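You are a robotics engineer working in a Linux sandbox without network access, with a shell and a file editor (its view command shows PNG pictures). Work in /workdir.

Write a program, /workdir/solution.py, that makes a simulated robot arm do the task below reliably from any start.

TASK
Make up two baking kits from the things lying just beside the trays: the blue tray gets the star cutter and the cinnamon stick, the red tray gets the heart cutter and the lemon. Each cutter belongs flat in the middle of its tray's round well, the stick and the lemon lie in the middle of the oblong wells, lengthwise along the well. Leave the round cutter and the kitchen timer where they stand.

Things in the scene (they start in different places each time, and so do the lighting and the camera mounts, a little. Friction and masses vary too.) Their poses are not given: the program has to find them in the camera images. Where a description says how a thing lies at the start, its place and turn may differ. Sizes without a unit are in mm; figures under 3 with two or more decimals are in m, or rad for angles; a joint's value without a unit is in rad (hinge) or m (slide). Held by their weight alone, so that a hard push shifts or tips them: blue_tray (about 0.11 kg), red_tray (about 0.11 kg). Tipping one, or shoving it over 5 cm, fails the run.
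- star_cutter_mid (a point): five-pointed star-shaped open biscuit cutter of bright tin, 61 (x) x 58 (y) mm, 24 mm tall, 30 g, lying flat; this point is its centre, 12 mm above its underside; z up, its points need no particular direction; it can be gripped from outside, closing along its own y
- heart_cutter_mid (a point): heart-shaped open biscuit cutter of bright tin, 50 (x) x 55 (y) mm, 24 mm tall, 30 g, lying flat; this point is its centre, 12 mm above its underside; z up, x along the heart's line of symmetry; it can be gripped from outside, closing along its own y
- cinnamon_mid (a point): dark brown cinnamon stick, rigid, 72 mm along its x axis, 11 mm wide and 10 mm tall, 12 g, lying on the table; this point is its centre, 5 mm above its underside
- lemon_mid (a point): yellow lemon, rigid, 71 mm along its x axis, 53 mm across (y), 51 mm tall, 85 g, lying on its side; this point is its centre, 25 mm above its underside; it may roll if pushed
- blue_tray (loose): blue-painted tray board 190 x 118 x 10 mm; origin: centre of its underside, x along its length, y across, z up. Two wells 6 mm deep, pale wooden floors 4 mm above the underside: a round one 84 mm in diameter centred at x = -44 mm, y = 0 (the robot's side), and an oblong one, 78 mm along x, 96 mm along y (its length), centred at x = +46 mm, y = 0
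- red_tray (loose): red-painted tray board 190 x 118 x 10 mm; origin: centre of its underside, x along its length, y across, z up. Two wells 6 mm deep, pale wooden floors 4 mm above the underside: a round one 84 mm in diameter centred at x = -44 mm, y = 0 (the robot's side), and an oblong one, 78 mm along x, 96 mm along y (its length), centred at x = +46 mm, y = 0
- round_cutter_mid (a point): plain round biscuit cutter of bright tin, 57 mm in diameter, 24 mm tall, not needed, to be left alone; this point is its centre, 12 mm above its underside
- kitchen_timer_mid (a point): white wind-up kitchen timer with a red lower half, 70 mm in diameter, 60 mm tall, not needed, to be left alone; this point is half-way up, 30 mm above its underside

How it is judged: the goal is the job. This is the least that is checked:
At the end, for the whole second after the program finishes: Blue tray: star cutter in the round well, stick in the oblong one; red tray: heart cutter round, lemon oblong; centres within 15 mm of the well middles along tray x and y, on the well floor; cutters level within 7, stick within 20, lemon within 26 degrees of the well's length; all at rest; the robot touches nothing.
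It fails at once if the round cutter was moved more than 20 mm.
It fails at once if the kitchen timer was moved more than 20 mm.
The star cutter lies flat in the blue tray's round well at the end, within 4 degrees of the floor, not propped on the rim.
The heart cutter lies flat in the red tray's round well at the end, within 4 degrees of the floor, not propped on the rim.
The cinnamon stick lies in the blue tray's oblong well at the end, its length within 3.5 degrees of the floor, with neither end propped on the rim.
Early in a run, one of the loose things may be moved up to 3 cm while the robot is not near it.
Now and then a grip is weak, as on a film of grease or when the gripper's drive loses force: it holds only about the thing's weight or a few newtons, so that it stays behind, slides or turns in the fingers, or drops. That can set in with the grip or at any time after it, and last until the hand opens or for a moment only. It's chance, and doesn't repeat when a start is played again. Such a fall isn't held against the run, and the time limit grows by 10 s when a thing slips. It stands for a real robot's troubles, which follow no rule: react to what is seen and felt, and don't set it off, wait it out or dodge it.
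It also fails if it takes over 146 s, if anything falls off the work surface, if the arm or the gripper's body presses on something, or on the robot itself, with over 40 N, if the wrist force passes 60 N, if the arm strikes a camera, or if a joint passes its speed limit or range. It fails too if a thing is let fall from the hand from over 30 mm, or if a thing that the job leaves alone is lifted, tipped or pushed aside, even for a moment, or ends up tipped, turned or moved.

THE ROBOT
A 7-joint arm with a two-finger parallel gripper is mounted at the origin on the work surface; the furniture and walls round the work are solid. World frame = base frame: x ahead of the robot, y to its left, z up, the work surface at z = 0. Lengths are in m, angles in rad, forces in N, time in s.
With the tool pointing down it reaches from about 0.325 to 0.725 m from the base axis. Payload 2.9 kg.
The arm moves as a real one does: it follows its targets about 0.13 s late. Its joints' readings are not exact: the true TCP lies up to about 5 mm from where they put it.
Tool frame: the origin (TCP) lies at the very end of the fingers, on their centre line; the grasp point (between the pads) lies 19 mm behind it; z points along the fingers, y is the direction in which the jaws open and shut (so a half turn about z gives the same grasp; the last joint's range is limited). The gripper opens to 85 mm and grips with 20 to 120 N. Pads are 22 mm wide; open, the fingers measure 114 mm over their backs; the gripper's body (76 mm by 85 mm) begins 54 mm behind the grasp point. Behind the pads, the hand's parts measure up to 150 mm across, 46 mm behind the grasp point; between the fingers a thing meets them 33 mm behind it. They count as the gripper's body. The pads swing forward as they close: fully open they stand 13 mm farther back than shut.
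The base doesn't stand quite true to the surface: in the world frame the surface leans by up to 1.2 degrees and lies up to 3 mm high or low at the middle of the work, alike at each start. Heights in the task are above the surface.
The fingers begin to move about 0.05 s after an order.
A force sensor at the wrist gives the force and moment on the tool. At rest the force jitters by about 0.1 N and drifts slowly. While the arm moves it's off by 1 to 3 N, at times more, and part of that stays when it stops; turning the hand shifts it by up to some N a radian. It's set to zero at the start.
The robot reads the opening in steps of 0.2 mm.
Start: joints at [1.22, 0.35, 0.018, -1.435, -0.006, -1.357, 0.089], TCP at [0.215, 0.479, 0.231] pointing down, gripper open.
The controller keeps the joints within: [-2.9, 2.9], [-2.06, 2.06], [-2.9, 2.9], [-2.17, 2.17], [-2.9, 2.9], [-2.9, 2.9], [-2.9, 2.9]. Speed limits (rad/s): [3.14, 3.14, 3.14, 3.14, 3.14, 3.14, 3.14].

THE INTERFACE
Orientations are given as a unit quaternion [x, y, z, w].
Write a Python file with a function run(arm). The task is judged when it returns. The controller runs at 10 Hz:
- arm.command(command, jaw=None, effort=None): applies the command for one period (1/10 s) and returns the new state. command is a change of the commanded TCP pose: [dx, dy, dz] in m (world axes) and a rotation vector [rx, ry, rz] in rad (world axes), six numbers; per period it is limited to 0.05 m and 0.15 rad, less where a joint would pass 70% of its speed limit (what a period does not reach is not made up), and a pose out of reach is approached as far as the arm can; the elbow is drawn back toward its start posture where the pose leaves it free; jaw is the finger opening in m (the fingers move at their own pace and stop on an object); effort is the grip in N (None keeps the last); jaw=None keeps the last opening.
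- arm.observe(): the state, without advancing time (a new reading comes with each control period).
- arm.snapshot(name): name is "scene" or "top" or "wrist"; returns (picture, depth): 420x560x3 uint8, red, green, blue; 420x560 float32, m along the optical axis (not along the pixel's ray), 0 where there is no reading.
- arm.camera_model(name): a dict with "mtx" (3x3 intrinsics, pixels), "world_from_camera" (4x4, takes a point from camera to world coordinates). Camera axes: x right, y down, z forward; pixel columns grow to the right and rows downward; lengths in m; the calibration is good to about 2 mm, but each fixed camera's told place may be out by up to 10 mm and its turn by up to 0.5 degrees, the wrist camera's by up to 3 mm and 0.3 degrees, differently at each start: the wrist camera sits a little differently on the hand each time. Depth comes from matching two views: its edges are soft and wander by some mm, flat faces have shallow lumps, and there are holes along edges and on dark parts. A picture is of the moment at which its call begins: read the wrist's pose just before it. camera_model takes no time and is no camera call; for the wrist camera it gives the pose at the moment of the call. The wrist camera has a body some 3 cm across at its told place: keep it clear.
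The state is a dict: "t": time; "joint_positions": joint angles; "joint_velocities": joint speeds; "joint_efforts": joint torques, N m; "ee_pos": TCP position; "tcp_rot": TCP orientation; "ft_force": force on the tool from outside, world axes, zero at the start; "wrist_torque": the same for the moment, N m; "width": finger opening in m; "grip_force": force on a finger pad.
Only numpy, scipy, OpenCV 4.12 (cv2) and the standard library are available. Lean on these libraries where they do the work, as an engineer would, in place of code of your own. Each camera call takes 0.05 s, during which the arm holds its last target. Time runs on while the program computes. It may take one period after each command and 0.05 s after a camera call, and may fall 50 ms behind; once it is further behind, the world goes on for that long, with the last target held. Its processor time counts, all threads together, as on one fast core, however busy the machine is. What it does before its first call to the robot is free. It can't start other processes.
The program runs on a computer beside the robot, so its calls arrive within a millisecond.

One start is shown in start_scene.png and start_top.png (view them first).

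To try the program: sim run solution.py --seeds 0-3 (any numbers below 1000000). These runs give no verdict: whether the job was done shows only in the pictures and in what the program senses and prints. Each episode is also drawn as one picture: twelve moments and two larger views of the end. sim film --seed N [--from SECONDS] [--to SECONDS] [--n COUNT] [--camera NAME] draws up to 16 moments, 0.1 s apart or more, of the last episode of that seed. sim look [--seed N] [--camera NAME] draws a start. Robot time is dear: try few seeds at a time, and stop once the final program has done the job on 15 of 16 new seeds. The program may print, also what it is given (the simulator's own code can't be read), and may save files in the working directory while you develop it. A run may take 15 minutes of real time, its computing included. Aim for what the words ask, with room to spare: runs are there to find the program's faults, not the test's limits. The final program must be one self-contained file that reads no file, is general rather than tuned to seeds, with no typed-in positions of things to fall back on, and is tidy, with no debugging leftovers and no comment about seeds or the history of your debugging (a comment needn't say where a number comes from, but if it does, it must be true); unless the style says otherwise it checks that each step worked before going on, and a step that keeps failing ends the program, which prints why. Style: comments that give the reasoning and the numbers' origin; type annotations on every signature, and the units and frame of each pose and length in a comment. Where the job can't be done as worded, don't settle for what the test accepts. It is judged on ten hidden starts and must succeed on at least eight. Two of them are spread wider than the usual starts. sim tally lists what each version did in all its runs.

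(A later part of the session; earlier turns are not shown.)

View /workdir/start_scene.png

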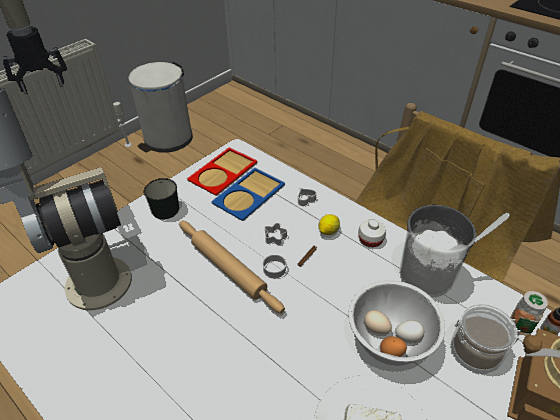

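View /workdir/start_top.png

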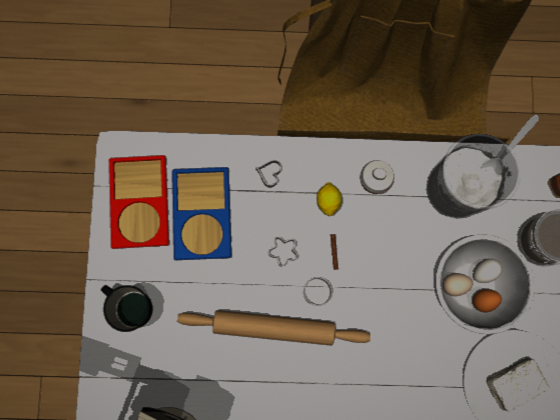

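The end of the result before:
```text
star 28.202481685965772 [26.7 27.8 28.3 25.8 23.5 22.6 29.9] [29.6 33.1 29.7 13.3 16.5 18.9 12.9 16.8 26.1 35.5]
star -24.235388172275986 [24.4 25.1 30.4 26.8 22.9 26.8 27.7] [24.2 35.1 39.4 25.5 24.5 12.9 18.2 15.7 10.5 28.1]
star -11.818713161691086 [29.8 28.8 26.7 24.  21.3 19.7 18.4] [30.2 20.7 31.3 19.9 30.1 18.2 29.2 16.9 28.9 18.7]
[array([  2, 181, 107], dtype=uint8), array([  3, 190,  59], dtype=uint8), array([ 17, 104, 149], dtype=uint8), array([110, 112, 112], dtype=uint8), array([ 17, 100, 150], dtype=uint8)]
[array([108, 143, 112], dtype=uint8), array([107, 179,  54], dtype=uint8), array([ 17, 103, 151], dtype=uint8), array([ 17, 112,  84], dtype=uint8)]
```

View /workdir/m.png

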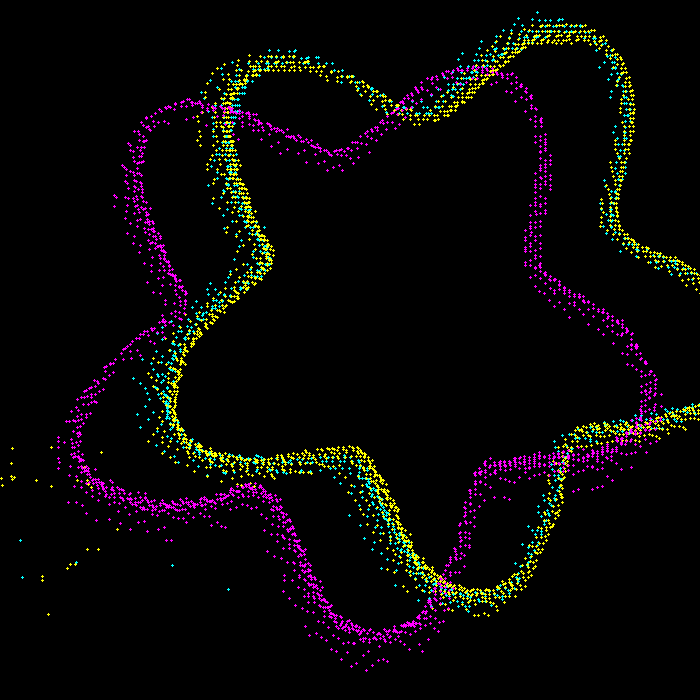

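```bash
cd /workdir; cat > solution.py <<'E'
"""Make up two baking kits: star cutter and cinnamon in the blue tray, heart cutter and lemon in the red.

The top camera only says where the table and the tall clutter are: it may be 2 cm out and hardly
sees a cutter's thin wall. Everything else is measured with the wrist camera, from just above the
spot and just before acting there, so that the arm's own errors cancel and a thing that has been
moved is noticed. Each thing is looked at again after it is put down, and fetched again if need be.

Units are m, rad, N and s unless a comment says otherwise. Frames:
  world  the robot's base frame; an `xy` is a world position, a `yaw` a turn about world z
  table  world x and y with the height above the (slightly leaning) surface in place of z
  tool   origin at the TCP, z along the fingers, y across the jaws, the camera on the +x side
  own    a thing's or a tray's frame, as the task describes it
"""
from __future__ import annotations

import itertools
from dataclasses import dataclass
from typing import Any, Callable, Iterable

import cv2
import numpy as np
from scipy import ndimage
from scipy.optimize import least_squares
from scipy.spatial import cKDTree
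from scipy.spatial.distance import cdist
from scipy.spatial.transform import Rotation

Array = np.ndarray
State = dict[str, Any]
Guard = Callable[[State], bool]
MM = 1e-3

# The hand, from the robot's description (m, tool frame).
MAX_OPENING = 85 * MM
PAD_HALF_WIDTH = 11 * MM
FINGER_THICKNESS = 14.5 * MM  # (114 mm over the backs - 85 mm) / 2
PAD_LEDGE_Z = -51 * MM  # upper end of an open pad: 2 x 19 mm of pad, standing 13 mm back
MAX_TWIST = 2.3  # yaw against the arm's bearing; the last joint ends at 2.9, less the elbow's share

# The trays, from the task (m, own frame).
TRAY_HALF = np.array([95, 59]) * MM
TRAY_TOP, WELL_FLOOR = 10 * MM, 4 * MM
ROUND_WELL, ROUND_RADIUS = np.array([-44, 0]) * MM, 42 * MM
OBLONG_WELL, OBLONG_HALF = np.array([46, 0]) * MM, np.array([39, 48]) * MM
TRAY_HUES = {"blue": (108, 15), "red": (0, 7)}  # middle and half range on OpenCV's 0..180 circle

# Chosen values.
GRIP = 30.0  # N: over 30 times the lemon's weight, yet gentle on tin and fruit
LOOK_HEIGHT = 0.11  # TCP above the table; the camera's axis then meets the table below the TCP
SURVEY_HEIGHT = 0.25  # TCP above the table; about the highest from which thin walls still show
FREE_SPEED, CARRY_SPEED, NEAR_SPEED = 0.40, 0.20, 0.12  # m/s at the peak of a move
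TURN_SPEED = 1.3  # rad/s at the peak, below the controller's 0.15 rad a period
TOUCH_STEP = 0.8 * MM  # a period; 1 mm a period was measured to press with 14 N before stopping
MAX_TRIES = 5  # for each thing
TIME_LIMIT, SLIP_ALLOWANCE = 146.0, 10.0  # s, from the task
TRY_DURATION = 19.0  # s that one fetch and delivery may need


class StepFailed(Exception):
    """A step did not work; the hand is empty and the thing may be tried again."""


class Slipped(StepFailed):
    """The thing left the fingers, or moved in them."""


class Blocked(StepFailed):
    """There is no room for the fingers."""


# ---------------------------------------------------------------------------------- geometry

def turned(points: Array, angle: float) -> Array:
    """Plane points (..., 2) turned about the origin."""
    c, s = np.cos(angle), np.sin(angle)
    return np.asarray(points) @ np.array([[c, s], [-s, c]])


def wrapped(angle: float, period: float = 2 * np.pi) -> float:
    """The angle brought to within half a period of zero."""
    return (angle + period / 2) % period - period / 2


def bearing(xy: Array) -> float:
    """Direction of a world position from the base."""
    return float(np.arctan2(xy[1], xy[0]))


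def wrist_yaws(xy: Array, yaw: float) -> list[float]:
    """Those of a yaw and its half turn that the last joint allows with the TCP over `xy`."""
    twists = (wrapped(yaw + flip - bearing(xy)) for flip in (0.0, np.pi))
    return [bearing(xy) + twist for twist in twists if abs(twist) < MAX_TWIST]


def box_distance(points: Array, half: Array) -> Array:
    """Signed distance of plane points from a centred rectangle, negative inside."""
    excess = np.abs(points) - half
    return np.linalg.norm(np.maximum(excess, 0), axis=-1) + np.minimum(excess.max(axis=-1), 0)


def paint_distance(points: Array) -> Array:
    """Signed distance of points (tray's own xy) from the painted top: the board less its wells."""
    wells = np.minimum(np.linalg.norm(points - ROUND_WELL, axis=-1) - ROUND_RADIUS,
                       box_distance(points - OBLONG_WELL, OBLONG_HALF))
    return np.maximum(box_distance(points, TRAY_HALF), -wells)


def dense_outline(corners: Array) -> Array:
    """400 evenly spaced points round a closed polygon."""
    loop = np.vstack([corners, corners[:1]])
    along = np.r_[0, np.cumsum(np.linalg.norm(np.diff(loop, axis=0), axis=1))]
    at = np.linspace(0, along[-1], 400, endpoint=False)
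    return np.column_stack([np.interp(at, along, coordinate) for coordinate in loop.T])


def pad_setback(opening: float) -> float:
    """How far the fingertips stand behind the TCP: an arc from 0 when shut to 13 mm when open."""
    return 13 * MM * (opening / MAX_OPENING) ** 2.5


@dataclass
class Pose:
    """Where something lies on the table."""
    xy: Array  # world
    yaw: float  # of its own x axis, world
    base: float = 0.0  # height of the middle of its underside, table frame
    slant: float = 0.0  # height of the highest part of its top edge over the lowest

    def to_world(self, points: Array) -> Array:
        return turned(points, self.yaw) + self.xy

    def to_own(self, points: Array) -> Array:
        return turned(points - self.xy, -self.yaw)


class Grid:
    """Square cells over a rectangle of world xy; arrays on it are indexed [x, y]."""

    def __init__(self, low: Array, high: Array, cell: float) -> None:
        self.low, self.cell = low, cell
        self.shape = tuple(np.ceil((high - low) / cell).astype(int) + 1)

    def index(self, xy: Array) -> tuple[Array, Array]:
        """Cells of world positions; those beyond the rectangle go to its border."""
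        cells = np.clip(np.rint((xy - self.low) / self.cell).astype(int), 0, np.array(self.shape) - 1)
        return cells[..., 0], cells[..., 1]

    def position(self, cells: Array) -> Array:
        return self.low + np.asarray(cells) * self.cell

    def highest(self, points: Array) -> Array:
        """The greatest height of the table-frame points in each cell, -1 where there is none."""
        heights = np.full(self.shape, -1.0, np.float32)
        np.maximum.at(heights, self.index(points[:, :2]), points[:, 2].astype(np.float32))
        return heights


# ---------------------------------------------------------------------------------- the things

@dataclass(frozen=True)
class Hold:
    """One way to take a thing from outside."""
    at: Array  # the middle between the pads, own xy
    yaw: float  # of tool x, own frame
    width: float  # of the thing across the jaws
    drawback: float = 0.0  # the clearance (m) that a better hold is worth


@dataclass(frozen=True, eq=False)
class Kind:
    """What is known of a thing beforehand, and where it belongs."""
    name: str
    outline: Array  # seen from above, own xy
    height: float
    holds: list[Hold]
    tip_height: float  # of the fingertips over its underside when held
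    tray: str
    well: Array  # the tray's own xy
    yaw_tolerance: float | None  # against the well's length; None if any turn will do
    symmetry: float  # the turn after which it looks the same


def star_kind() -> Kind:
    # Wall radius (mm) every 6 degrees from one point to the next, measured with the wrist camera.
    radii = np.tile([30, 29, 26.7, 24, 21.3, 19.7, 18.4, 19.7, 21.3, 24, 26.7, 29], 5) * MM
    angles = np.radians(90 + 6 * np.arange(60))
    outline = dense_outline(radii[:, None] * np.c_[np.cos(angles), np.sin(angles)])
    # One pad meets a point, the other nests between the two opposite, so their middle is off centre.
    holds = [Hold(turned([0, 3 * MM], a), a, 59 * MM) for a in np.radians(72 * np.arange(5))]
    # Tips 9 mm up pass 3 mm over the well's rim and still cover 15 mm of wall.
    return Kind("star cutter", outline, 24 * MM, holds, 9 * MM, "blue", ROUND_WELL, None, 0.4 * np.pi)


def heart_kind() -> Kind:
    # Half the wall (mm) from the point to the cleft, measured with the wrist camera.
    half = np.array([(-23, 0), (-17, 5), (-10, 12), (-3, 20), (4, 25), (11, 26.5), (17, 24.7),
                     (21.5, 20), (23.7, 13), (22.5, 6.5), (18.5, 2), (13, 0)]) * MM
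    outline = dense_outline(np.vstack([half, half[-2:0:-1] * [1, -1]]))
    # Across both lobes where they are widest, or from a straight flank to the opposite lobe.
    holds = [Hold(np.array([9, 0]) * MM, 0.0, 55 * MM)]
    holds += [Hold(np.array([3.5, -6 * side]) * MM, side * np.radians(46), 48 * MM) for side in (-1, 1)]
    return Kind("heart cutter", outline, 24 * MM, holds, 9 * MM, "red", ROUND_WELL, None, 2 * np.pi)


def stick_kind() -> Kind:
    outline = dense_outline(np.array([(-36, -5.5), (36, -5.5), (36, 5.5), (-36, 5.5)]) * MM)
    holds = [Hold(np.array([x, 0]), 0.0, 11 * MM, abs(x) / 4) for x in np.arange(-24, 25, 8) * MM]
    # The yaw tolerances here and for the lemon are half of what the task allows.
    return Kind("cinnamon stick", outline, 10 * MM, holds, 2.5 * MM, "blue", OBLONG_WELL,
                np.radians(10), np.pi)


def lemon_kind() -> Kind:
    angles = np.radians(np.arange(0, 360, 10))
    outline = dense_outline(np.c_[35.5 * np.cos(angles), 26.5 * np.sin(angles)] * MM)
    # Tips 11 mm up put its equator near the middle of the pads and its top clear of the palm.
    return Kind("lemon", outline, 51 * MM, [Hold(np.zeros(2), 0.0, 53 * MM)], 11 * MM, "red",
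                OBLONG_WELL, np.radians(13), np.pi)


STAR, HEART, STICK, LEMON = star_kind(), heart_kind(), stick_kind(), lemon_kind()
KINDS = (HEART, STAR, STICK, LEMON)  # the lemon last: once in its well it is in the hand's way


def misplacement(kind: Kind, pose: Pose, tray: Pose) -> str | None:
    """Why a thing does not count as lying in its well, or None if it does."""
    offset = np.linalg.norm(tray.to_own(pose.xy) - kind.well)
    if offset > 8 * MM:  # a cutter meets the rim at 10 mm, the stick at 12 mm
        return f"{offset / MM:.0f} mm from the middle of its well"
    askew = abs(wrapped(pose.yaw - tray.yaw - np.pi / 2, np.pi))
    if kind.yaw_tolerance is not None and askew > kind.yaw_tolerance:
        return f"{np.degrees(askew):.0f} degrees askew in its well"
    if pose.base > WELL_FLOOR + 4 * MM:
        return "not on the floor of its well"
    return None


# ---------------------------------------------------------------------------------- seeing

def unproject(depth: Array, mtx: Array, frame_from_camera: Array) -> Array:
    """The point of each pixel (rows, columns, 3) in the given frame."""
    rows, columns = np.indices(depth.shape, dtype=np.float32)
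    scaled = np.dstack([columns * depth, rows * depth, depth])
    return cv2.transform(scaled, np.c_[frame_from_camera[:3, :3] @ np.linalg.inv(mtx),
                                       frame_from_camera[:3, 3]])


def fit_surface(points: Array, bands: Iterable[float]) -> Array:
    """(a, b, c) of the table, world z = a x + b y + c, from the points in ever narrower bands."""
    design, plane = np.c_[points[:, :2], np.ones(len(points))], np.zeros(3)
    for band in bands:
        near = np.abs(design @ plane - points[:, 2]) < band
        if near.sum() < 50:
            raise StepFailed("the camera does not see the table")
        plane = np.linalg.lstsq(design[near], points[near, 2], rcond=None)[0]
    return plane


def grown(mask: Array, radius: int) -> Array:
    """A mask widened by `radius` pixels or cells."""
    return cv2.dilate(mask.astype(np.uint8), np.ones((2 * radius + 1,) * 2, np.uint8)) > 0


def closed(mask: Array, radius: int) -> Array:
    """A mask with its gaps of up to twice `radius` filled."""
    return ~grown(~grown(mask, radius), radius)


@dataclass
class Shot:
    """One picture of the wrist camera."""
    rgb: Array
    depth: Array  # along the optical axis, 0 where there is no reading
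    points: Array  # of each pixel, tool frame
    world_from_tool: Array  # 4 x 4


class View:
    """A wrist picture in the table frame, without the hand."""

    def __init__(self, shot: Shot) -> None:
        self.hue, self.saturation, _ = cv2.split(cv2.cvtColor(shot.rgb, cv2.COLOR_RGB2HSV))
        x, y, z = cv2.split(shot.points)
        has_depth = shot.depth > 0
        # Soft edges smear depth between the fingers and the table over a few pixels.
        hand = grown(has_depth & (z < 0) & (np.abs(x) < 0.05) & (np.abs(y) < 0.085), 7)
        self.points = cv2.transform(shot.points, shot.world_from_tool[:3])
        bare = has_depth & ~hand & (self.saturation < 60)  # the table is white, the trays are not
        # Each view gets its own plane, which takes up the arm's error at that pose.
        self.plane = fit_surface(self.points[::5, ::5][bare[::5, ::5]], np.array([20, 6, 3, 1.5]) * MM)
        self.points[..., 2] -= self.points[..., :2] @ self.plane[:2] + self.plane[2]
        self.xy, self.height = self.points[..., :2], self.points[..., 2]
        self.valid = has_depth & ~hand & (self.height > -5 * MM)
        # A pixel well between its nearest and its farthest neighbour floats on a soft edge.
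        window = np.ones((5, 5), np.uint8)
        nearest = cv2.erode(np.where(has_depth, shot.depth, np.float32(9)), window)
        floating = np.minimum(shot.depth - nearest, cv2.dilate(shot.depth, window) - shot.depth) > 4 * MM
        self.solid = self.valid & ~floating
        # A patch that reaches into `fringe` may go on out of sight.
        self.fringe = grown(hand, 2) | np.pad(np.zeros_like(hand[3:-3, 3:-3]), 3, constant_values=True)

    def coloured(self, hue: int, half_range: int, min_saturation: int) -> Array:
        off = np.abs(wrapped(np.arange(256) - hue, 180))
        return self.valid & (off <= half_range)[self.hue] & (self.saturation > min_saturation)

    def patches(self, mask: Array) -> list[Array]:
        """Table-frame points of each connected patch of the mask that is wholly in sight."""
        labels, _ = ndimage.label(closed(mask, 4))  # bridges depth holes and the stick's groove
        found = []
        for label, box in enumerate(ndimage.find_objects(labels), 1):
            inside = (labels[box] == label) & mask[box]
            if inside.sum() > 150 and not self.fringe[box][inside].any():
                found.append(self.points[box][inside].astype(float))
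        return found


def best_match(grid: Grid, evidence: Array, pattern: Array, yaws: Array) -> tuple[float, Pose]:
    """The score and the pose at which a square pattern, turned about its middle, correlates best."""
    middle = (len(pattern) - 1) / 2
    matches = []
    for yaw in yaws:
        turn = cv2.getRotationMatrix2D((middle, middle), np.degrees(yaw), 1)
        scores = cv2.matchTemplate(evidence, cv2.warpAffine(pattern, turn, pattern.shape), cv2.TM_CCORR)
        _, score, _, corner = cv2.minMaxLoc(scores)
        matches.append((score, Pose(grid.position(np.array(corner[::-1]) + middle), float(yaw))))
    return max(matches, key=lambda match: match[0])


def pattern_cells(radius: float, cell: float) -> Array:
    """Own xy of the cells of a square pattern that reaches `radius` each way."""
    count = int(np.ceil(radius / cell))
    return np.dstack(np.mgrid[-count:count + 1, -count:count + 1]) * cell


def refined(pose: Pose, xy: Array, misfit: Callable[[Array], Array]) -> Pose:
    """The nearby pose at which the world points, taken to its own frame, have the least misfit (m)."""
    fit = least_squares(lambda p: misfit(Pose(p[:2], p[2]).to_own(xy)) / MM, [*pose.xy, pose.yaw],
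                        loss="soft_l1", x_scale=[MM, MM, 0.03], max_nfev=15)
    return Pose(fit.x[:2], fit.x[2])


def find_tray(view: View, colour: str, known: Pose | None) -> Pose | None:
    """Match the painted top; hidden parts count for nothing, so a hand over the tray does no harm."""
    low = (view.valid & (view.height < TRAY_TOP + 3 * MM))[::2, ::2]
    xy = view.xy[::2, ::2][low]
    painted = (view.coloured(*TRAY_HUES[colour], 70) & (view.height > 7 * MM))[::2, ::2][low]
    if painted.sum() < 300:
        return None
    grid = Grid(xy[painted].min(axis=0) - 0.13, xy[painted].max(axis=0) + 0.13, 3 * MM)
    evidence = np.zeros(grid.shape, np.float32)
    evidence[grid.index(xy[~painted])] = -1
    evidence[grid.index(xy[painted])] = 1
    pattern = (paint_distance(pattern_cells(0.115, grid.cell)) < 0).astype(np.float32)
    # The round well is on the robot's side, so the tray's x points away from the base.
    about, span = (known.yaw, 20) if known else (bearing(xy[painted].mean(axis=0)), 88)
    share, pose = best_match(grid, evidence, pattern / pattern.sum(),
                             about + np.radians(np.arange(-span, span + 1, 4)))
    if share < (0.3 if known else 0.6):  # a single rim, which fits in many places, is under 0.3
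        return None
    edge = np.abs(paint_distance(pose.to_own(xy))) < 5 * MM
    sign = np.where(painted[edge], 1, -1)
    return refined(pose, xy[edge], lambda own: np.maximum(sign * paint_distance(own), 0))


def with_heights(pose: Pose, kind: Kind, heights: Array, sections: Array) -> Pose:
    """The pose with base and slant, from the top of each labelled section of the thing's points."""
    tops = [np.percentile(heights[sections == section], 95) for section in np.unique(sections)]
    return Pose(pose.xy, pose.yaw, max(float(np.mean(tops)) - kind.height, 0.0), float(np.ptp(tops)))


def find_cutter(view: View, raised: Array, kind: Kind) -> Pose | None:
    """Tin has the table's colour, so go by height alone: a wall along the outline, hollow within."""
    walls = view.points[raised & (view.height > TRAY_TOP + 2.5 * MM) & (view.height < 0.06)]
    if len(walls) < 150:
        return None
    grid = Grid(walls[:, :2].min(axis=0) - 0.04, walls[:, :2].max(axis=0) + 0.04, 2 * MM)
    gaps = cv2.distanceTransform((grid.highest(walls) < 0).astype(np.uint8), cv2.DIST_L2, 3)
    evidence = np.clip(1 - gaps / 2.5, 0, 1)  # fades out 5 mm from a wall
    outline = cKDTree(kind.outline)
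    distance = outline.query(pattern_cells(34 * MM, grid.cell))[0]
    wall = distance < 1.1 * MM
    hollow = ndimage.binary_fill_holes(distance < 2 * MM) & (distance > 8 * MM)
    pattern = (wall / wall.sum() - hollow / hollow.sum()).astype(np.float32)
    score, pose = best_match(grid, evidence, pattern, np.arange(0, kind.symmetry, np.radians(9)))
    if score < 0.6:
        return None
    walls = walls[np.linalg.norm(walls[:, :2] - pose.xy, axis=1) < 38 * MM]
    walls = walls[outline.query(pose.to_own(walls[:, :2]))[0] < 4 * MM]
    pose = refined(pose, walls[::1 + len(walls) // 500, :2], lambda own: outline.query(own)[0])
    own = pose.to_own(walls[:, :2])
    # Another cutter's wall can follow a good part of this outline, but not nine tenths of it.
    if np.mean(cKDTree(own).query(kind.outline)[0] < 2.5 * MM) < 0.9:
        return None
    return with_heights(pose, kind, walls[:, 2], np.floor(np.arctan2(own[:, 1], own[:, 0]) / (np.pi / 3)))


def long_axis(xy: Array) -> tuple[Pose, Array]:
    """Middle and direction of an oblong patch of world points, and its length and width."""
    direction = np.linalg.eigh(np.cov(xy.T))[1][:, 1]
    yaw = float(np.arctan2(direction[1], direction[0]))
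    low, high = np.percentile(turned(xy, -yaw), [0.5, 99.5], axis=0)
    return Pose(turned((low + high) / 2, yaw), yaw), high - low


def find_stick(view: View, raised: Array) -> Pose | None:
    """A raised brown patch of about 72 x 11 mm."""
    brown = raised & view.coloured(12, 9, 25) & ~view.coloured(*TRAY_HUES["red"], 70)
    for points in view.patches(brown):
        pose, (length, width) = long_axis(points[:, :2])
        if 60 * MM < length < 84 * MM and 7 * MM < width < 18 * MM and points[:, 2].max() < 0.05:
            thirds = np.digitize(pose.to_own(points[:, :2])[:, 0], [-18 * MM, 18 * MM])
            return with_heights(pose, STICK, points[:, 2], thirds)
    return None


def find_lemon(view: View, raised: Array) -> Pose | None:
    """A yellow patch of about 71 x 53 mm; an ellipsoid through it makes up for the unseen side."""
    semi_axes = np.array([33, 26.5, 25.5]) * MM  # the task's size without the nubs at its ends
    for points in view.patches(raised & view.coloured(27, 8, 90) & (view.height > 18 * MM) & view.solid):
        pose, (length, width) = long_axis(points[:, :2])
        if not (52 * MM < length < 80 * MM and 38 * MM < width < 62 * MM):
            continue
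        sample = points[::1 + len(points) // 800]

        def misfit(p: Array) -> Array:
            own = np.c_[Pose(p[:2], p[2]).to_own(sample[:, :2]), sample[:, 2] - p[3]]
            return (np.linalg.norm(own / semi_axes, axis=1) - 1) * semi_axes[2] / MM

        top = np.percentile(points[:, 2], 97)
        fit = least_squares(misfit, [*pose.xy, pose.yaw, top - semi_axes[2]], loss="soft_l1",
                            x_scale=[MM, MM, 0.03, MM], max_nfev=20)
        if np.std(fit.fun) < 2.5 and top < LEMON.height + 30 * MM:
            return Pose(fit.x[:2], fit.x[2], max(top - LEMON.height, 0.0))
    return None


def find_things(view: View, trays: Iterable[Pose]) -> dict[Kind, Pose]:
    """The wanted things that are wholly in the view, on the table or on a tray."""
    # 4.5 mm is nine times the depth's noise and under half the stick's height.
    raised = view.valid & (view.height > 4.5 * MM)
    for tray in trays:
        low = raised & (view.height < WELL_FLOOR + 4.5 * MM)
        raised[low] = box_distance(tray.to_own(view.xy[low]), TRAY_HALF) > 0
    poses = {HEART: find_cutter(view, raised, HEART), STAR: find_cutter(view, raised, STAR),
             STICK: find_stick(view, raised), LEMON: find_lemon(view, raised)}
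    return {kind: pose for kind, pose in poses.items() if pose}


def held_points(shot: Shot, width: float, reach: float) -> Array:
    """Tool-frame points between the pads, from just before the palm to `reach` beyond the TCP."""
    points = shot.points[::2, ::2][shot.depth[::2, ::2] > 0]
    x, y, z = points.T
    return points[(np.abs(x) < 40 * MM) & (np.abs(y) < width / 2 - 1.5 * MM) & (z > -48 * MM) & (z < reach)]


# ---------------------------------------------------------------------------------- the robot

class Robot:
    """Moves the hand, always square to the table, and takes the wrist pictures."""

    def __init__(self, arm: Any) -> None:
        self.arm = arm
        self.state: State = arm.observe()
        self.position = np.array(self.state["ee_pos"])  # the commanded TCP, world
        self.rotation = Rotation.from_quat(self.state["tcp_rot"])  # commanded, world from tool
        self.plane = np.zeros(3)  # the table as last seen, world z = a x + b y + c
        self.camera_error = np.zeros(3)  # of the wrist camera's told place, tool frame

    @property
    def xy(self) -> Array:
        return self.position[:2].copy()

    @property
    def height(self) -> float:
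        return self.position[2] - self.plane @ [*self.xy, 1]

    @property
    def yaw(self) -> float:
        return bearing(self.xy) + wrapped(bearing(self.rotation.apply([1, 0, 0])) - bearing(self.xy))

    def shoot(self) -> Shot:
        state, camera = self.arm.observe(), self.arm.camera_model("wrist")
        rgb, depth = self.arm.snapshot("wrist")
        world_from_tool = np.eye(4)
        world_from_tool[:3] = np.c_[Rotation.from_quat(state["tcp_rot"]).as_matrix(), state["ee_pos"]]
        tool_from_camera = np.linalg.solve(world_from_tool, camera["world_from_camera"])
        tool_from_camera[:3, 3] -= self.camera_error
        return Shot(rgb, depth, unproject(depth, camera["mtx"], tool_from_camera), world_from_tool)

    def calibrate_camera(self) -> None:
        """Take out the camera's mounting error (up to 3 mm) by looking at the open pads.

        Their inner faces give y, their front faces x and the ledges at their upper ends z.
        """
        shot = self.shoot()
        x, y, z = shot.points[shot.depth > 0].T
        errors = []
        for side in (-1, 1):
            finger = (np.abs(side * y - MAX_OPENING / 2) < 10 * MM) & (np.abs(x) < 16 * MM)
            pad = finger & (z > -44 * MM) & (z < -22 * MM)
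            if pad.sum() < 100:
                raise StepFailed("the wrist camera does not see the fingers")
            inner, front = np.percentile(side * y[pad], 10), np.percentile(x[pad], 90)
            ledge = (finger & (np.abs(side * y - inner - 2.5 * MM) < 1.5 * MM)
                     & (x < front - MM) & (x > front - 5 * MM) & (np.abs(z - PAD_LEDGE_Z) < 4.5 * MM))
            errors.append([front - PAD_HALF_WIDTH, side * (inner - MAX_OPENING / 2),
                           np.median(z[ledge]) - PAD_LEDGE_Z if ledge.sum() > 10 else 0.0])
        self.camera_error = np.mean(errors, axis=0)

    def step_to(self, position: Array, rotation: Rotation) -> None:
        """Command a nearby world pose for one period."""
        change = np.r_[position - self.position, (rotation * self.rotation.inv()).as_rotvec()]
        self.state = self.arm.command(change)
        self.position, self.rotation = position, rotation

    def wait(self, periods: int = 1, jaw: float | None = None) -> None:
        for _ in range(periods):
            self.state = self.arm.command(np.zeros(6), jaw=jaw, effort=GRIP)

    def settle(self) -> None:
        """Let the arm come to rest, then take its reading as the commanded pose.

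        Commands are only changes, so whatever the controller clipped would otherwise add up.
        """
        self.wait(3)  # over twice the arm's lag
        for _ in range(7):
            if np.abs(self.state["joint_velocities"]).max() < 0.02:
                break
            self.wait()
        self.position = np.array(self.state["ee_pos"])
        self.rotation = Rotation.from_quat(self.state["tcp_rot"])

    def move(self, xy: Array, height: float, yaw: float, speed: float, stop: Guard | None = None,
             via: Array | None = None) -> bool:
        """Move the TCP smoothly to a table-frame pose; False if `stop` cut the move short."""
        start, start_yaw = self.position, self.yaw
        goal = np.r_[xy, self.plane @ [*xy, 1] + height]
        bend = (start + goal) / 2 if via is None else np.r_[via, (start[2] + goal[2]) / 2]
        length = np.linalg.norm(bend - start) + np.linalg.norm(goal - bend)
        # The cubic ease peaks at 1.5 times its mean speed; the root keeps to 1.2 m/s^2.
        duration = max(1.5 * length / speed, 1.5 * abs(yaw - start_yaw) / TURN_SPEED, np.sqrt(5 * length))
        times = np.linspace(0, 1, int(10 * duration) + 2)[1:]
        shares = 3 * times ** 2 - 2 * times ** 3
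        lean = Rotation.from_rotvec([self.plane[1], -self.plane[0], 0])
        for share, position in zip(shares, bezier(start, bend, goal, shares)):
            turn = start_yaw + share * (yaw - start_yaw)
            self.step_to(position, lean * Rotation.from_euler("xz", [np.pi, turn]))
            if stop and stop(self.state):
                return False
        return True

    def rise(self, height: float) -> None:
        """Go straight up to a table-frame height, unless already there."""
        if self.height < height - 3 * MM:
            self.move(self.xy, height, self.yaw, CARRY_SPEED)

    def descend(self, xy: Array, yaw: float, slow_from: float, lowest: float) -> bool:
        """Go down to `lowest`, creeping from `slow_from` on (TCP heights); True on a touch before."""
        force = np.array(self.state["ft_force"])
        # The force reads up to 3 N wrong in a quick move but within 0.5 N at a creep.
        touched = not self.move(xy, min(slow_from, self.height), yaw, NEAR_SPEED,
                                lambda state: np.linalg.norm(state["ft_force"] - force) > 6)
        if not touched:
            self.settle()
            force = np.array(self.state["ft_force"])
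            for _ in range(int((self.height - lowest) / TOUCH_STEP) + 3):  # two more for the lag
                step = np.r_[xy - self.xy, lowest - self.height]
                self.step_to(self.position + np.clip(step, -TOUCH_STEP, TOUCH_STEP), self.rotation)
                if touched := self.state["ft_force"][2] - force[2] > 2:
                    break
        if touched:  # the command has run ahead of the arm: take it back to ease the pressure
            self.step_to(np.r_[self.xy, self.state["ee_pos"][2] + 0.2 * MM], self.rotation)
            self.wait(2)
        return touched

    def close(self) -> float:
        """Shut the jaws until they stop; the opening at which they did."""
        self.wait(2, jaw=0.0)
        for _ in range(12):
            before = self.state["width"]
            self.wait()
            if abs(self.state["width"] - before) < 0.15 * MM:
                break
        self.wait()
        return self.state["width"]

    def release(self, opening: float) -> None:
        """Open in steps, so that the thing is not flicked, and no wider than there is room for."""
        for jaw in np.linspace(self.state["width"], opening, 4)[1:]:
            self.wait(jaw=jaw)
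        for _ in range(10):
            self.wait()
            if self.state["width"] > opening - 2 * MM:
                return
        raise SystemError("the gripper does not open")


def bezier(start: Array, bend: Array, goal: Array, shares: Array) -> Array:
    """Points at the given shares (0..1) of the curve from start to goal that is drawn toward `bend`."""
    s = shares[:, None]
    return (1 - s) ** 2 * start + 2 * s * (1 - s) * bend + s ** 2 * goal


# ---------------------------------------------------------------------------------- free room

class Relief:
    """A map of how high everything within reach stands over the table."""

    def __init__(self, arm: Any) -> None:
        camera, (_, depth) = arm.camera_model("top"), arm.snapshot("top")
        points = unproject(depth, camera["mtx"], camera["world_from_camera"])[depth > 0]
        self.plane = fit_surface(points[::20], np.array([30, 12, 6, 4]) * MM)
        points[:, 2] -= points[:, :2] @ self.plane[:2] + self.plane[2]
        # Leave out the floor, and the robot: its base, and its arm, which starts over 0.2 m up.
        points = points[(points[:, 2] > -0.01) & (points[:, 2] < 0.2) & (np.hypot(*points[:, :2].T) > 0.18)]
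        self.grid = Grid(np.array([0.0, -0.85]), np.array([0.85, 0.85]), 3 * MM)
        self.cells = self.grid.position(np.dstack(np.indices(self.grid.shape)))  # world xy
        self.heights = self.grid.highest(points)  # table frame
        self.table = ndimage.binary_fill_holes(closed(np.abs(self.heights) < 0.015, 2))
        self.inland = ndimage.distance_transform_edt(self.table) * self.grid.cell  # to the table's edge
        self.heights[self.heights < 0.015] = 0  # the top camera's noise; the wrist views fill this in

    def update(self, view: View) -> None:
        heights = self.grid.highest(view.points[view.solid])
        seen = closed(heights > -1, 3)  # also the narrow shadows, where a moved thing's trace would stay
        self.heights[seen] = np.maximum(heights[seen], 0)

    def erase(self, kind: Kind, pose: Pose) -> None:
        """Take a thing, with 4 mm of soft edge, off the map, so that it is not in its own way."""
        footprint = np.zeros(self.grid.shape, np.uint8)
        rows, columns = self.grid.index(pose.to_world(kind.outline))
        cv2.fillPoly(footprint, [np.c_[columns, rows].astype(np.int32)], 1)
        footprint = cv2.dilate(footprint, cv2.getStructuringElement(cv2.MORPH_ELLIPSE, (5, 5)))
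        self.heights[footprint > 0] = 0

    def obstacles(self, xy: Array, radius: float, above: float) -> Array:
        """Table-frame tops of the cells higher than `above` within `radius` of a world position."""
        tall = self.heights > above
        tops = np.c_[self.cells[tall], self.heights[tall]]
        return tops[np.linalg.norm(tops[:, :2] - xy, axis=1) < radius]

    def safe_height(self, path: Array) -> float:
        """The height at which the fingertips, or what they hold, clear all along a path of world xy."""
        tops = self.obstacles(path.mean(axis=0), np.linalg.norm(np.ptp(path, axis=0)) + 0.11, 0.014)
        distance = cdist(tops[:, :2], path).min(axis=1)
        # However it is turned, the hand with its load fits in a cone: 50 mm in radius at the
        # bottom, 75 mm at the knuckles, 90 mm at the camera; each with some 10 mm added.
        headroom = np.interp(distance, [0.058, 0.062, 0.085, 0.09, 0.1], [0, 0.03, 0.05, 0.11, 0.11], right=1)
        return float(np.max(tops[:, 2] - headroom, initial=TRAY_TOP)) + 14 * MM

    def carry_route(self, start: Array, goal: Array) -> tuple[Array, float]:
        """The bend (world xy) and the height of the load's underside for a carry.

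        Whatever falls should fall a short way and onto bare table, so the route keeps low and
        goes round other things, and away from the table's edge, where a short detour allows.
        """
        room = cv2.distanceTransform((self.heights < 0.016).astype(np.uint8), cv2.DIST_L2, 3) * self.grid.cell
        room = np.minimum(room, self.inland)
        routes = []
        for share, aside in itertools.product((0.5, 0.2, 0.8), np.linspace(-0.8, 0.8, 17)):
            bend = start + share * (goal - start) + aside * turned(goal - start, np.pi / 2)
            path = bezier(start, bend, goal, np.linspace(0, 1, 40))
            radii = np.hypot(*path.T)
            if radii.min() < min(0.34, *radii[[0, -1]] - 0.01) or radii.max() > max(0.7, *radii[[0, -1]]):
                continue  # beyond the arm's reach
            crowding = np.clip((0.08 - room[self.grid.index(path[1:])]) / 0.04, 0, 1.5)
            routes.append((np.linalg.norm(np.diff(path, axis=0), axis=1) @ (1 + 3 * crowding), bend, path))
        _, bend, path = min(routes, key=lambda route: route[0])
        return bend, self.safe_height(path)


@dataclass
class Stance:
    """A pose of the hand round a thing."""
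    xy: Array  # TCP, world
    yaw: float  # tool x, world
    tips: float  # height of the fingertips, table frame
    opening: float

    def clearance(self, tops: Array) -> float:
        """The least sideways gap between the hand and table-frame obstacle tops."""
        tops = tops[tops[:, 2] > self.tips - MM]
        own, level = Pose(self.xy, self.yaw).to_own(tops[:, :2]), tops[:, 2] - self.tips
        # Half sizes at each level over the fingertips: pads, flaring links, then body and knuckles.
        half_x = np.interp(level, [0.03, 0.04, 0.06, 0.065], [PAD_HALF_WIDTH, 0.02, 0.02, 0.043])
        half_y = np.interp(level, [0.03, 0.05, 0.07], [self.opening / 2 + FINGER_THICKNESS,
                                                      self.opening / 2 + 0.033, 0.075])
        gaps = box_distance(own, np.c_[half_x, half_y])
        # The camera's body: 70 mm ahead, 16 mm to the right, from 0.11 m over the fingertips.
        camera_gaps = np.linalg.norm(own[level > 0.11] - [0.07, -0.016], axis=1) - 0.025
        return float(np.r_[gaps, camera_gaps].min(initial=1.0))


AMPLE = 14 * MM  # a clearance beyond which more is no better
PLAYS = (18 * MM, 13 * MM, 8 * MM)  # opening less the thing's width; the aim is good to about 2 mm


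def plan_grasp(relief: Relief, kind: Kind, pose: Pose, hand_yaw: float) -> tuple[Stance, Hold, float]:
    """The best stance for picking a thing up, with its hold and its clearance."""
    relief.erase(kind, pose)
    tops = relief.obstacles(pose.xy, 0.13, pose.base + 4 * MM)
    options = []
    for hold, play, higher in itertools.product(kind.holds, PLAYS, (0, 3 * MM, 5 * MM)):
        xy = pose.to_world(hold.at)
        for yaw in wrist_yaws(xy, pose.yaw + hold.yaw):
            stance = Stance(xy, yaw, pose.base + kind.tip_height + higher, hold.width + play)
            clearance = stance.clearance(tops)
            # Room comes first; then a full grip, a wide opening, and little turning of the wrist.
            turning = abs(yaw - hand_yaw) + abs(yaw - bearing(xy))
            merit = min(clearance, AMPLE) - hold.drawback - 1.5 * higher + 0.3 * play - 0.7 * MM * turning
            options.append(((clearance > MM, merit), (stance, hold, clearance)))
    return max(options, key=lambda option: option[0])[1]


@dataclass
class Load:
    """A thing in the hand."""
    kind: Kind
    pose: Pose  # in the frame with its origin under the TCP and x along tool x
    width: float  # the opening at which the jaws stopped
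    hang: float  # from the TCP down to its underside
    points: Array  # as the camera saw it just after the grip, tool frame

    def lost(self, state: State) -> bool:
        return state["width"] < 0.6 * self.width

    def shift(self, shot: Shot) -> float:
        """How far it has slid or swung in the fingers since the grip."""
        now = held_points(shot, self.width, self.hang)
        if len(now) < 10 or len(self.points) < 10:
            return np.inf
        return float(np.percentile(cKDTree(now).query(self.points)[0], 85))


def plan_delivery(relief: Relief, load: Load, tray: Pose, hand_yaw: float) -> Stance:
    """The best stance that puts the load in the middle of its well."""
    well = tray.to_world(load.kind.well)
    if load.kind.yaw_tolerance is None:
        turns = hand_yaw + np.radians(np.arange(0, 180, 15))
    else:
        turns = [tray.yaw + np.pi / 2 - load.pose.yaw]
    tops = relief.obstacles(well, 0.13, TRAY_TOP + 3 * MM)
    tips = WELL_FLOOR + load.hang + pad_setback(load.width)
    stances = [Stance(well - turned(load.pose.xy, yaw), yaw, tips, min(load.width + play, MAX_OPENING))
               for turn in turns for yaw in wrist_yaws(well, turn) for play in PLAYS[:2]]
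    return max(stances, key=lambda stance: min(stance.clearance(tops), AMPLE) + 0.3 * stance.opening
               - 3 * MM * abs(stance.yaw - hand_yaw))


# ---------------------------------------------------------------------------------- the job

class Job:
    """What is known of the scene, and the steps that put it in order."""

    def __init__(self, arm: Any) -> None:
        self.robot = Robot(arm)
        self.robot.calibrate_camera()
        self.relief = Relief(arm)
        self.robot.plane = self.relief.plane
        self.trays: dict[str, Pose] = {}
        self.things: dict[Kind, Pose] = {}
        self.faults: dict[Kind, str | None] = dict.fromkeys(KINDS, "not found")  # None once in place
        self.deadline = TIME_LIMIT

    def say(self, text: str) -> None:
        print(f"[{self.robot.state['t']:5.1f} s] {text}")

    def update_trays(self, view: View) -> None:
        for colour in TRAY_HUES:
            if tray := find_tray(view, colour, self.trays.get(colour)):
                self.trays[colour] = tray

    def look(self, xy: Array, height: float, yaw: float) -> dict[Kind, Pose]:
        """Take the empty hand to a table-frame pose and note what it sees; the things seen."""
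        robot = self.robot
        passage = self.relief.safe_height(np.linspace(robot.xy, xy, 40))
        robot.rise(max(passage, 0.075))  # the fingers leave even a lemon on a tray below them
        robot.wait(jaw=MAX_OPENING)  # open, they hide the least
        robot.move(xy, max(height, passage), yaw, FREE_SPEED)
        robot.settle()
        view = View(robot.shoot())
        robot.plane = view.plane
        self.relief.update(view)
        self.update_trays(view)
        seen = find_things(view, self.trays.values())
        self.things.update(seen)
        for kind, pose in seen.items():
            tray = self.trays.get(kind.tray)
            self.faults[kind] = misplacement(kind, pose, tray) if tray else "not on its tray"
        return seen

    def search(self, kinds: Iterable[Kind]) -> None:
        """Look over the reachable table, nearest parts first, until trays and things are found."""
        relief = self.relief
        radii = np.linalg.norm(relief.cells, axis=-1)
        unseen = relief.table & (radii > 0.31) & (radii < 0.76) & (relief.heights < 0.065)
        stations = (radii > 0.4) & (radii < 0.62)  # well within reach at the survey's height
        half = np.array([0.11, 0.19])  # world xy about the TCP within which a thing is seen whole
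        window = tuple(int(cells) for cells in 2 * half[::-1] / relief.grid.cell)
        while missing := ([f"{colour} tray" for colour in TRAY_HUES if colour not in self.trays]
                          + [kind.name for kind in kinds if kind not in self.things]):
            gain = cv2.blur(unseen.astype(np.float32), window) * stations
            if gain.max() < 0.02 or self.robot.state["t"] > self.deadline - TRY_DURATION:
                raise StepFailed(f"cannot find the {' or the '.join(missing)}")
            worth = gain / (0.2 + np.linalg.norm(relief.cells - self.robot.xy, axis=-1))
            station = relief.cells[np.unravel_index(np.argmax(worth), worth.shape)]
            self.look(station, SURVEY_HEIGHT, 0.0)
            unseen &= box_distance(relief.cells - station, half) > 0

    def aim(self, kind: Kind) -> tuple[Stance, Hold] | None:
        """Hover over a thing until it is seen at rest right below; None if it is in place already."""
        robot = self.robot
        for _ in range(5):
            self.search([kind])
            before = self.things.pop(kind)
            stance, _, _ = plan_grasp(self.relief, kind, before, robot.yaw)
            pose = self.look(stance.xy, LOOK_HEIGHT, stance.yaw).get(kind)
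            if pose is None:
                self.look_around(before.xy)
                continue
            if self.faults[kind] is None:
                return None
            stance, hold, clearance = plan_grasp(self.relief, kind, pose, robot.yaw)
            # Two views of a thing at rest differ by up to 8 mm through the arm's own errors.
            if np.linalg.norm(pose.xy - before.xy) < 10 * MM and abs(stance.yaw - robot.yaw) < 0.4:
                if clearance < MM:
                    raise Blocked("there is no room for the fingers round it")
                return stance, hold
        raise StepFailed("it is not seen to lie still")

    def look_around(self, xy: Array) -> dict[Kind, Pose]:
        """A wide view of the table about a world position."""
        station = xy * np.clip(np.hypot(*xy), 0.38, 0.62) / np.hypot(*xy)  # within reach up there
        return self.look(station, SURVEY_HEIGHT, 0.0)

    def grasp(self, kind: Kind, stance: Stance, hold: Hold) -> Load:
        robot, pose = self.robot, self.things[kind]
        height = stance.tips - pad_setback(hold.width)
        robot.wait(jaw=stance.opening)
        robot.move(stance.xy, max(robot.height - 0.025, 0.085), stance.yaw, CARRY_SPEED)
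        if robot.descend(stance.xy, stance.yaw, height + 3 * MM, height):
            if robot.height > height + 3 * MM:
                raise StepFailed("the fingers met something on the way down")
            robot.move(robot.xy, robot.height + MM, robot.yaw, NEAR_SPEED)  # so as not to scrape
        width = robot.close()
        if not max(hold.width - 12 * MM, 6 * MM) < width < hold.width + 6 * MM:
            robot.release(stance.opening)
            raise StepFailed(f"the jaws stopped at {width / MM:.0f} mm, not near {hold.width / MM:.0f} mm")
        # The closing jaws square and centre the thing, so it sits as the hold says.
        yaw = pose.yaw - stance.yaw
        hang = robot.height - pose.base
        return Load(kind, Pose(-turned(hold.at, yaw), yaw, slant=pose.slant), width, hang,
                    held_points(robot.shoot(), width, hang - 5 * MM))

    def carry(self, load: Load, xy: Array, underside: float, yaw: float, via: Array | None = None) -> Shot:
        """Move the load to a table-frame pose, watching the jaws; a picture from there."""
        robot = self.robot
        robot.move(xy, underside + load.hang, yaw, NEAR_SPEED if via is None else CARRY_SPEED, load.lost, via)
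        robot.settle()
        if load.lost(robot.state):
            if robot.state["width"] > 3 * MM:  # still caught by an edge: opening here would drop it
                self.set_down(load, robot.xy, robot.yaw, 0.0, robot.state["width"] + PLAYS[0], 0.04)
            raise Slipped("it slipped out of the fingers")
        return robot.shoot()

    def set_down(self, load: Load, xy: Array, yaw: float, floor: float, opening: float, doubt: float) -> None:
        """Lower the load until it touches, and let go; it may hang up to `doubt` lower than thought."""
        touch = floor + load.hang
        # A weak grip lets the thing slide up instead of pressing; 3 mm past, it is down either way.
        self.robot.descend(xy, yaw, touch + doubt, touch - 3 * MM)
        self.robot.release(min(opening, MAX_OPENING))

    def transfer(self, kind: Kind) -> None:
        """One try at putting a thing in its well."""
        robot = self.robot
        if (plan := self.aim(kind)) is None:
            return
        pick, hold = plan
        load = self.grasp(kind, pick, hold)
        place = plan_delivery(self.relief, load, self.trays[kind.tray], robot.yaw)
        bend, underside = self.relief.carry_route(pick.xy, place.xy)
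        base = self.things[kind].base
        underside = max(underside, base + 14 * MM)
        if load.shift(self.carry(load, pick.xy, underside, pick.yaw)) > 3 * MM:
            self.set_down(load, pick.xy, pick.yaw, base, pick.opening, 0.03)
            raise Slipped("it slid in the fingers as it was lifted")
        shot = self.carry(load, place.xy, underside, place.yaw, bend)
        # Measure the tray again from here: it may have been moved, and the arm's error differs.
        view = View(shot)
        robot.plane = view.plane
        self.update_trays(view)
        place = plan_delivery(self.relief, load, self.trays[kind.tray], robot.yaw)
        shifted = load.shift(self.carry(load, place.xy, robot.height - load.hang, place.yaw)) > 3 * MM
        if shifted:  # the well is as good a place as any to set it down and see how it lies
            self.say(f"{kind.name}: it slid in the fingers on the way")
        self.set_down(load, place.xy, place.yaw, WELL_FLOOR, place.opening,
                      0.03 if shifted else 3 * MM + load.pose.slant / 2)
        self.locate(kind)
        if self.faults[kind]:
            raise StepFailed(f"once put down it is {self.faults[kind]}")

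    def locate(self, kind: Kind) -> None:
        """See where a thing has got to that was last at the hand."""
        self.things.pop(kind, None)
        self.faults[kind] = "not found"
        if kind not in self.look(self.robot.xy, LOOK_HEIGHT, self.robot.yaw):
            self.look_around(self.robot.xy)

    def inspect(self) -> None:
        """Check both kits afresh: later work may have disturbed them, and a lemon may roll."""
        for kind in KINDS:
            self.faults[kind] = self.faults[kind] or "no longer seen in its well"
        self.look_around(np.mean([tray.xy for tray in self.trays.values()], axis=0))

    def work(self) -> None:
        """Go round the things until all are seen in place; a failed one waits for the next round."""
        self.search(KINDS)
        tries = dict.fromkeys(KINDS, 0)
        while due := [kind for kind in KINDS if self.faults[kind] and tries[kind] < MAX_TRIES]:
            for kind in due:
                while self.faults[kind] and tries[kind] < MAX_TRIES:
                    if self.robot.state["t"] > self.deadline - TRY_DURATION:
                        raise StepFailed("there is no time for another try")
                    tries[kind] += 1
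                    try:
                        self.transfer(kind)
                        self.say(f"{kind.name}: in place")
                    except Blocked as failure:  # moving the others may make room
                        self.say(f"{kind.name}: {failure}")
                        break
                    except StepFailed as failure:
                        self.say(f"{kind.name}: {failure}")
                        self.deadline += SLIP_ALLOWANCE * isinstance(failure, Slipped)
                        self.locate(kind)
            self.inspect()


def run(arm: Any) -> None:
    cv2.setNumThreads(1)  # the time of all threads is charged, so more of them gain nothing
    job = Job(arm)
    try:
        job.work()
    except StepFailed as failure:
        job.say(f"stopped: {failure}")
    left = [f"the {kind.name} is {fault}" for kind, fault in job.faults.items() if fault]
    job.say("not done: " + "; ".join(left) if left else "both kits are made up")
E
cat > dev_tail.py <<'E'

# ---- development harness
import pickle as _pk, time as _tm
_run=run
def run(arm):
    np.set_printoptions(precision=1,suppress=True,linewidth=200)
    shots=[];log=[]
    tag='%06d'%(abs(hash(tuple(np.round(arm.camera_model('top')['world_from_camera'][:3,3],6))))%1000000)
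    print('tag',tag)
    T=lambda:'%5.1f'%arm.observe()['t']
    def wrap(cls,n,f):
        o=getattr(cls,n)
        def w(*a,**k):
            r=o(*a,**k);f(r,*a);return r
        setattr(cls,n,w)
    wrap(Robot,'shoot',lambda r,s:shots.append((arm.observe()['t'],r.rgb,r.depth,r.points,r.world_from_tool)))
    wrap(Robot,'calibrate_camera',lambda r,s:print('cam',s.camera_error*1e3))
    wrap(Robot,'step_to',lambda r,s,*a:log.append(s.state))
    wrap(Robot,'wait',lambda r,s,*a:log.append(s.state))
    wrap(Robot,'descend',lambda r,s,xy,yaw,a,b:print(T(),' descend touch',r,'h-lowest %.1f'%((s.height-b)*1e3),'xyerr',(s.state['ee_pos'][:2]-xy)*1e3))
    wrap(Job,'grasp',lambda r,s,k,st,h:print(T(),' grasp',k.name,'w %.1f/%.0f F %.0f hang %.1f clear %.0f open %.0f n %d yaw %.2f q7 %.2f'%(r.width*1e3,h.width*1e3,s.robot.state['grip_force'],r.hang*1e3,st.clearance(s.relief.obstacles(st.xy,.13,.005))*1e3,st.opening*1e3,len(r.points),st.yaw,s.robot.state['joint_positions'][6]),st.xy*1e3))
    wrap(Load,'shift',lambda r,s,*a:print(T(),' shift %.1f F %.0f z %.0f'%(r*1e3,arm.observe()['grip_force'],arm.observe()['ee_pos'][2]*1e3)))
    def lk(r,s,*a):
        o=[]
        for k,p in r.items():
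            t=s.trays.get(k.tray)
            if t and np.linalg.norm(t.to_own(p.xy)-k.well)<.04: o.append('%s IN%s a%.0f b%.1f s%.1f'%(k.name[:5],(t.to_own(p.xy)-k.well)*1e3,np.degrees(wrapped(p.yaw-t.yaw-np.pi/2,np.pi)) if k.yaw_tolerance else 0,p.base*1e3,p.slant*1e3))
            else: o.append('%s(%.0f %.0f b%.0f)'%(k.name[:5],*(p.xy*1e3),p.base*1e3))
        print(T(),' look#%d'%(len(shots)-1),(s.robot.position*1e3).astype(int),*o)
    wrap(Job,'look',lk)
    try:_run(arm)
    finally:_pk.dump((shots,log),open('d/%s.pkl'%tag,'wb'))
E
cat > go.sh <<'E'
cat solution.py dev_tail.py > dev.py; sim run dev.py --seeds $1
E
time bash go.sh 1
```

```text
seed 1: stopped at 72.59 s: the program stopped with an error, or used up its computing time (72.59 s, 1.74 s of it while the program computed)
  peaks (forces smoothed over 0.04 s; joint_speed as a share of its limit): {'wrist_N': 10.78, 'joint_speed': 0.43}
  printed:
    Traceback (most recent call last):
      File "/workdir/dev.py", line 978, in run
        finally:_pk.dump((shots,log),open('d/%s.pkl'%tag,'wb'))
                ~~~~~~~~^^^^^^^^^^^^^^^^^^^^^^^^^^^^^^^^^^^^^^^
    OSError: [Errno 27] File too large
    tag 356474
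    cam [-0.5 -2.6 -0.3]
      3.4  look#1 [426   1 252] heart(347 -250 b0)
      5.7  look#2 [ 515 -156  254] star (544 -389 b0) cinna(534 -288 b0) lemon(466 -340 b1)
      8.1  look#3 [ 343 -256  115] heart(347 -252 b0)
     10.5  descend touch False h-lowest 0.0 xyerr [0.  0.4]
     11.0  grasp heart cutter w 47.7/48 F 31 hang 5.9 clear 61 open 66 n 2278 yaw -0.35 q7 -0.26 [ 342.6 -257.5]
     11.7  shift 1.0 F 31 z 35
     15.6  shift 1.0 F 31 z 35
     17.0  descend touch True h-lowest 3.7 xyerr [-0.7 -0.2]
     19.1  look#8 [467  86 114] heart IN[-0.9 -0.7] a0 b3.5 s1.0
    [ 18.9 s] heart cutter: in place
     22.1  look#9 [ 545 -385  111] star (543 -389 b0) cinna(533 -288 b0)
     24.8  descend touch False h-lowest 0.0 xyerr [-0.1  0.1]
     25.4  grasp star cutter w 55.6/59 F 32 hang 3.8 clear 32 open 77 n 2888 yaw -0.52 q7 0.01 [ 544.8 -386.6]
     26.7  shift 1.0 F 31 z 82
     30.8  shift 1.0 F 31 z 84
     32.9  descend touch True h-lowest 3.0 xyerr [ 0. -0.]
     34.9  look#14 [420 -81 114] star  IN[0.7 0.4] a0 b3.7 s0.7
    [ 34.8 s] star cutter: in place
     36.7  look#15 [ 532 -288  114] cinna(534 -288 b0)
     39.2  descend touch False h-lowest -0.0 xyerr [-0.7 -1. ]
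     39.6  grasp cinnamon stick w 9.5/11 F 31 hang 2.4 clear 15 open 29 n 281 yaw -0.26 q7 -0.14 [ 533.5 -288.2]
     41.0  shift 1.2 F 31 z 81
     44.9  shift 1.3 F 31 z 82
     47.0  descend touch True h-lowest 3.3 xyerr [ 0.1 -0.1]
     49.1  look#20 [508 -76 113] star  IN[0.9 0.1] a0 b3.6 s0.9 cinna IN[ 0.7 -0.2] a-1 b4.6 s0.5
    [ 48.9 s] cinnamon stick: in place
     51.5  look#21 [ 466 -340  113] lemon(466 -338 b1)
     54.0  descend touch False h-lowest -0.0 xyerr [-0.1  0.1]
     54.6  grasp lemon w 50.5/53 F 31 hang 7.0 clear 56 open 71 n 6047 yaw -1.57 q7 1.02 [ 466.4 -338.3]
     55.7  shift 0.7 F 31 z 69
     59.9  shift 0.7 F 31 z 68
     61.6  descend touch True h-lowest 4.3 xyerr [-0.1  0. ]
     63.6  look#26 [562  89 113] heart IN[-0.6 -0.4] a0 b3.5 s1.1 lemon IN[0.6 0. ] a2 b4.9 s0.0
    [ 63.5 s] lemon: in place
     66.8  look#27 [490   4 254] heart IN[-0.9 -0.4] a0 b1.3 s2.2 star  IN[0.7 1.3] a0 b1.7 s1.9 cinna IN[ 0.2 -0.6] a0 b3.9 s0.8 lemon IN[-0.2 -0.1] a15 b4.8 s0.0
     69.7  look#28 [561  89 112] heart IN[-0.7 -0.9] a0 b3.4 s1.2 lemon IN[ 0.6 -0. ] a-1 b4.8 s0.0
    [ 69.5 s] lemon: in place
     72.6  look#29 [489   5 255] heart IN[-0.7 -0.5] a0 b1.5 s2.0 star  IN[0.4 0.9] a0 b1.8 s2.0 cinna IN[ 0.7 -0.5] a0 b3.9 s0.5 lemon IN[-0.1 -0.1] a11 b5.0 s0.0
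    [ 72.4 s] both kits are made up
seed 1 drawn, picture: /workdir/pics/film_3_1.png
1 run

real	2m15.580s
user	0m0.037s
sys	0m0.015s
```

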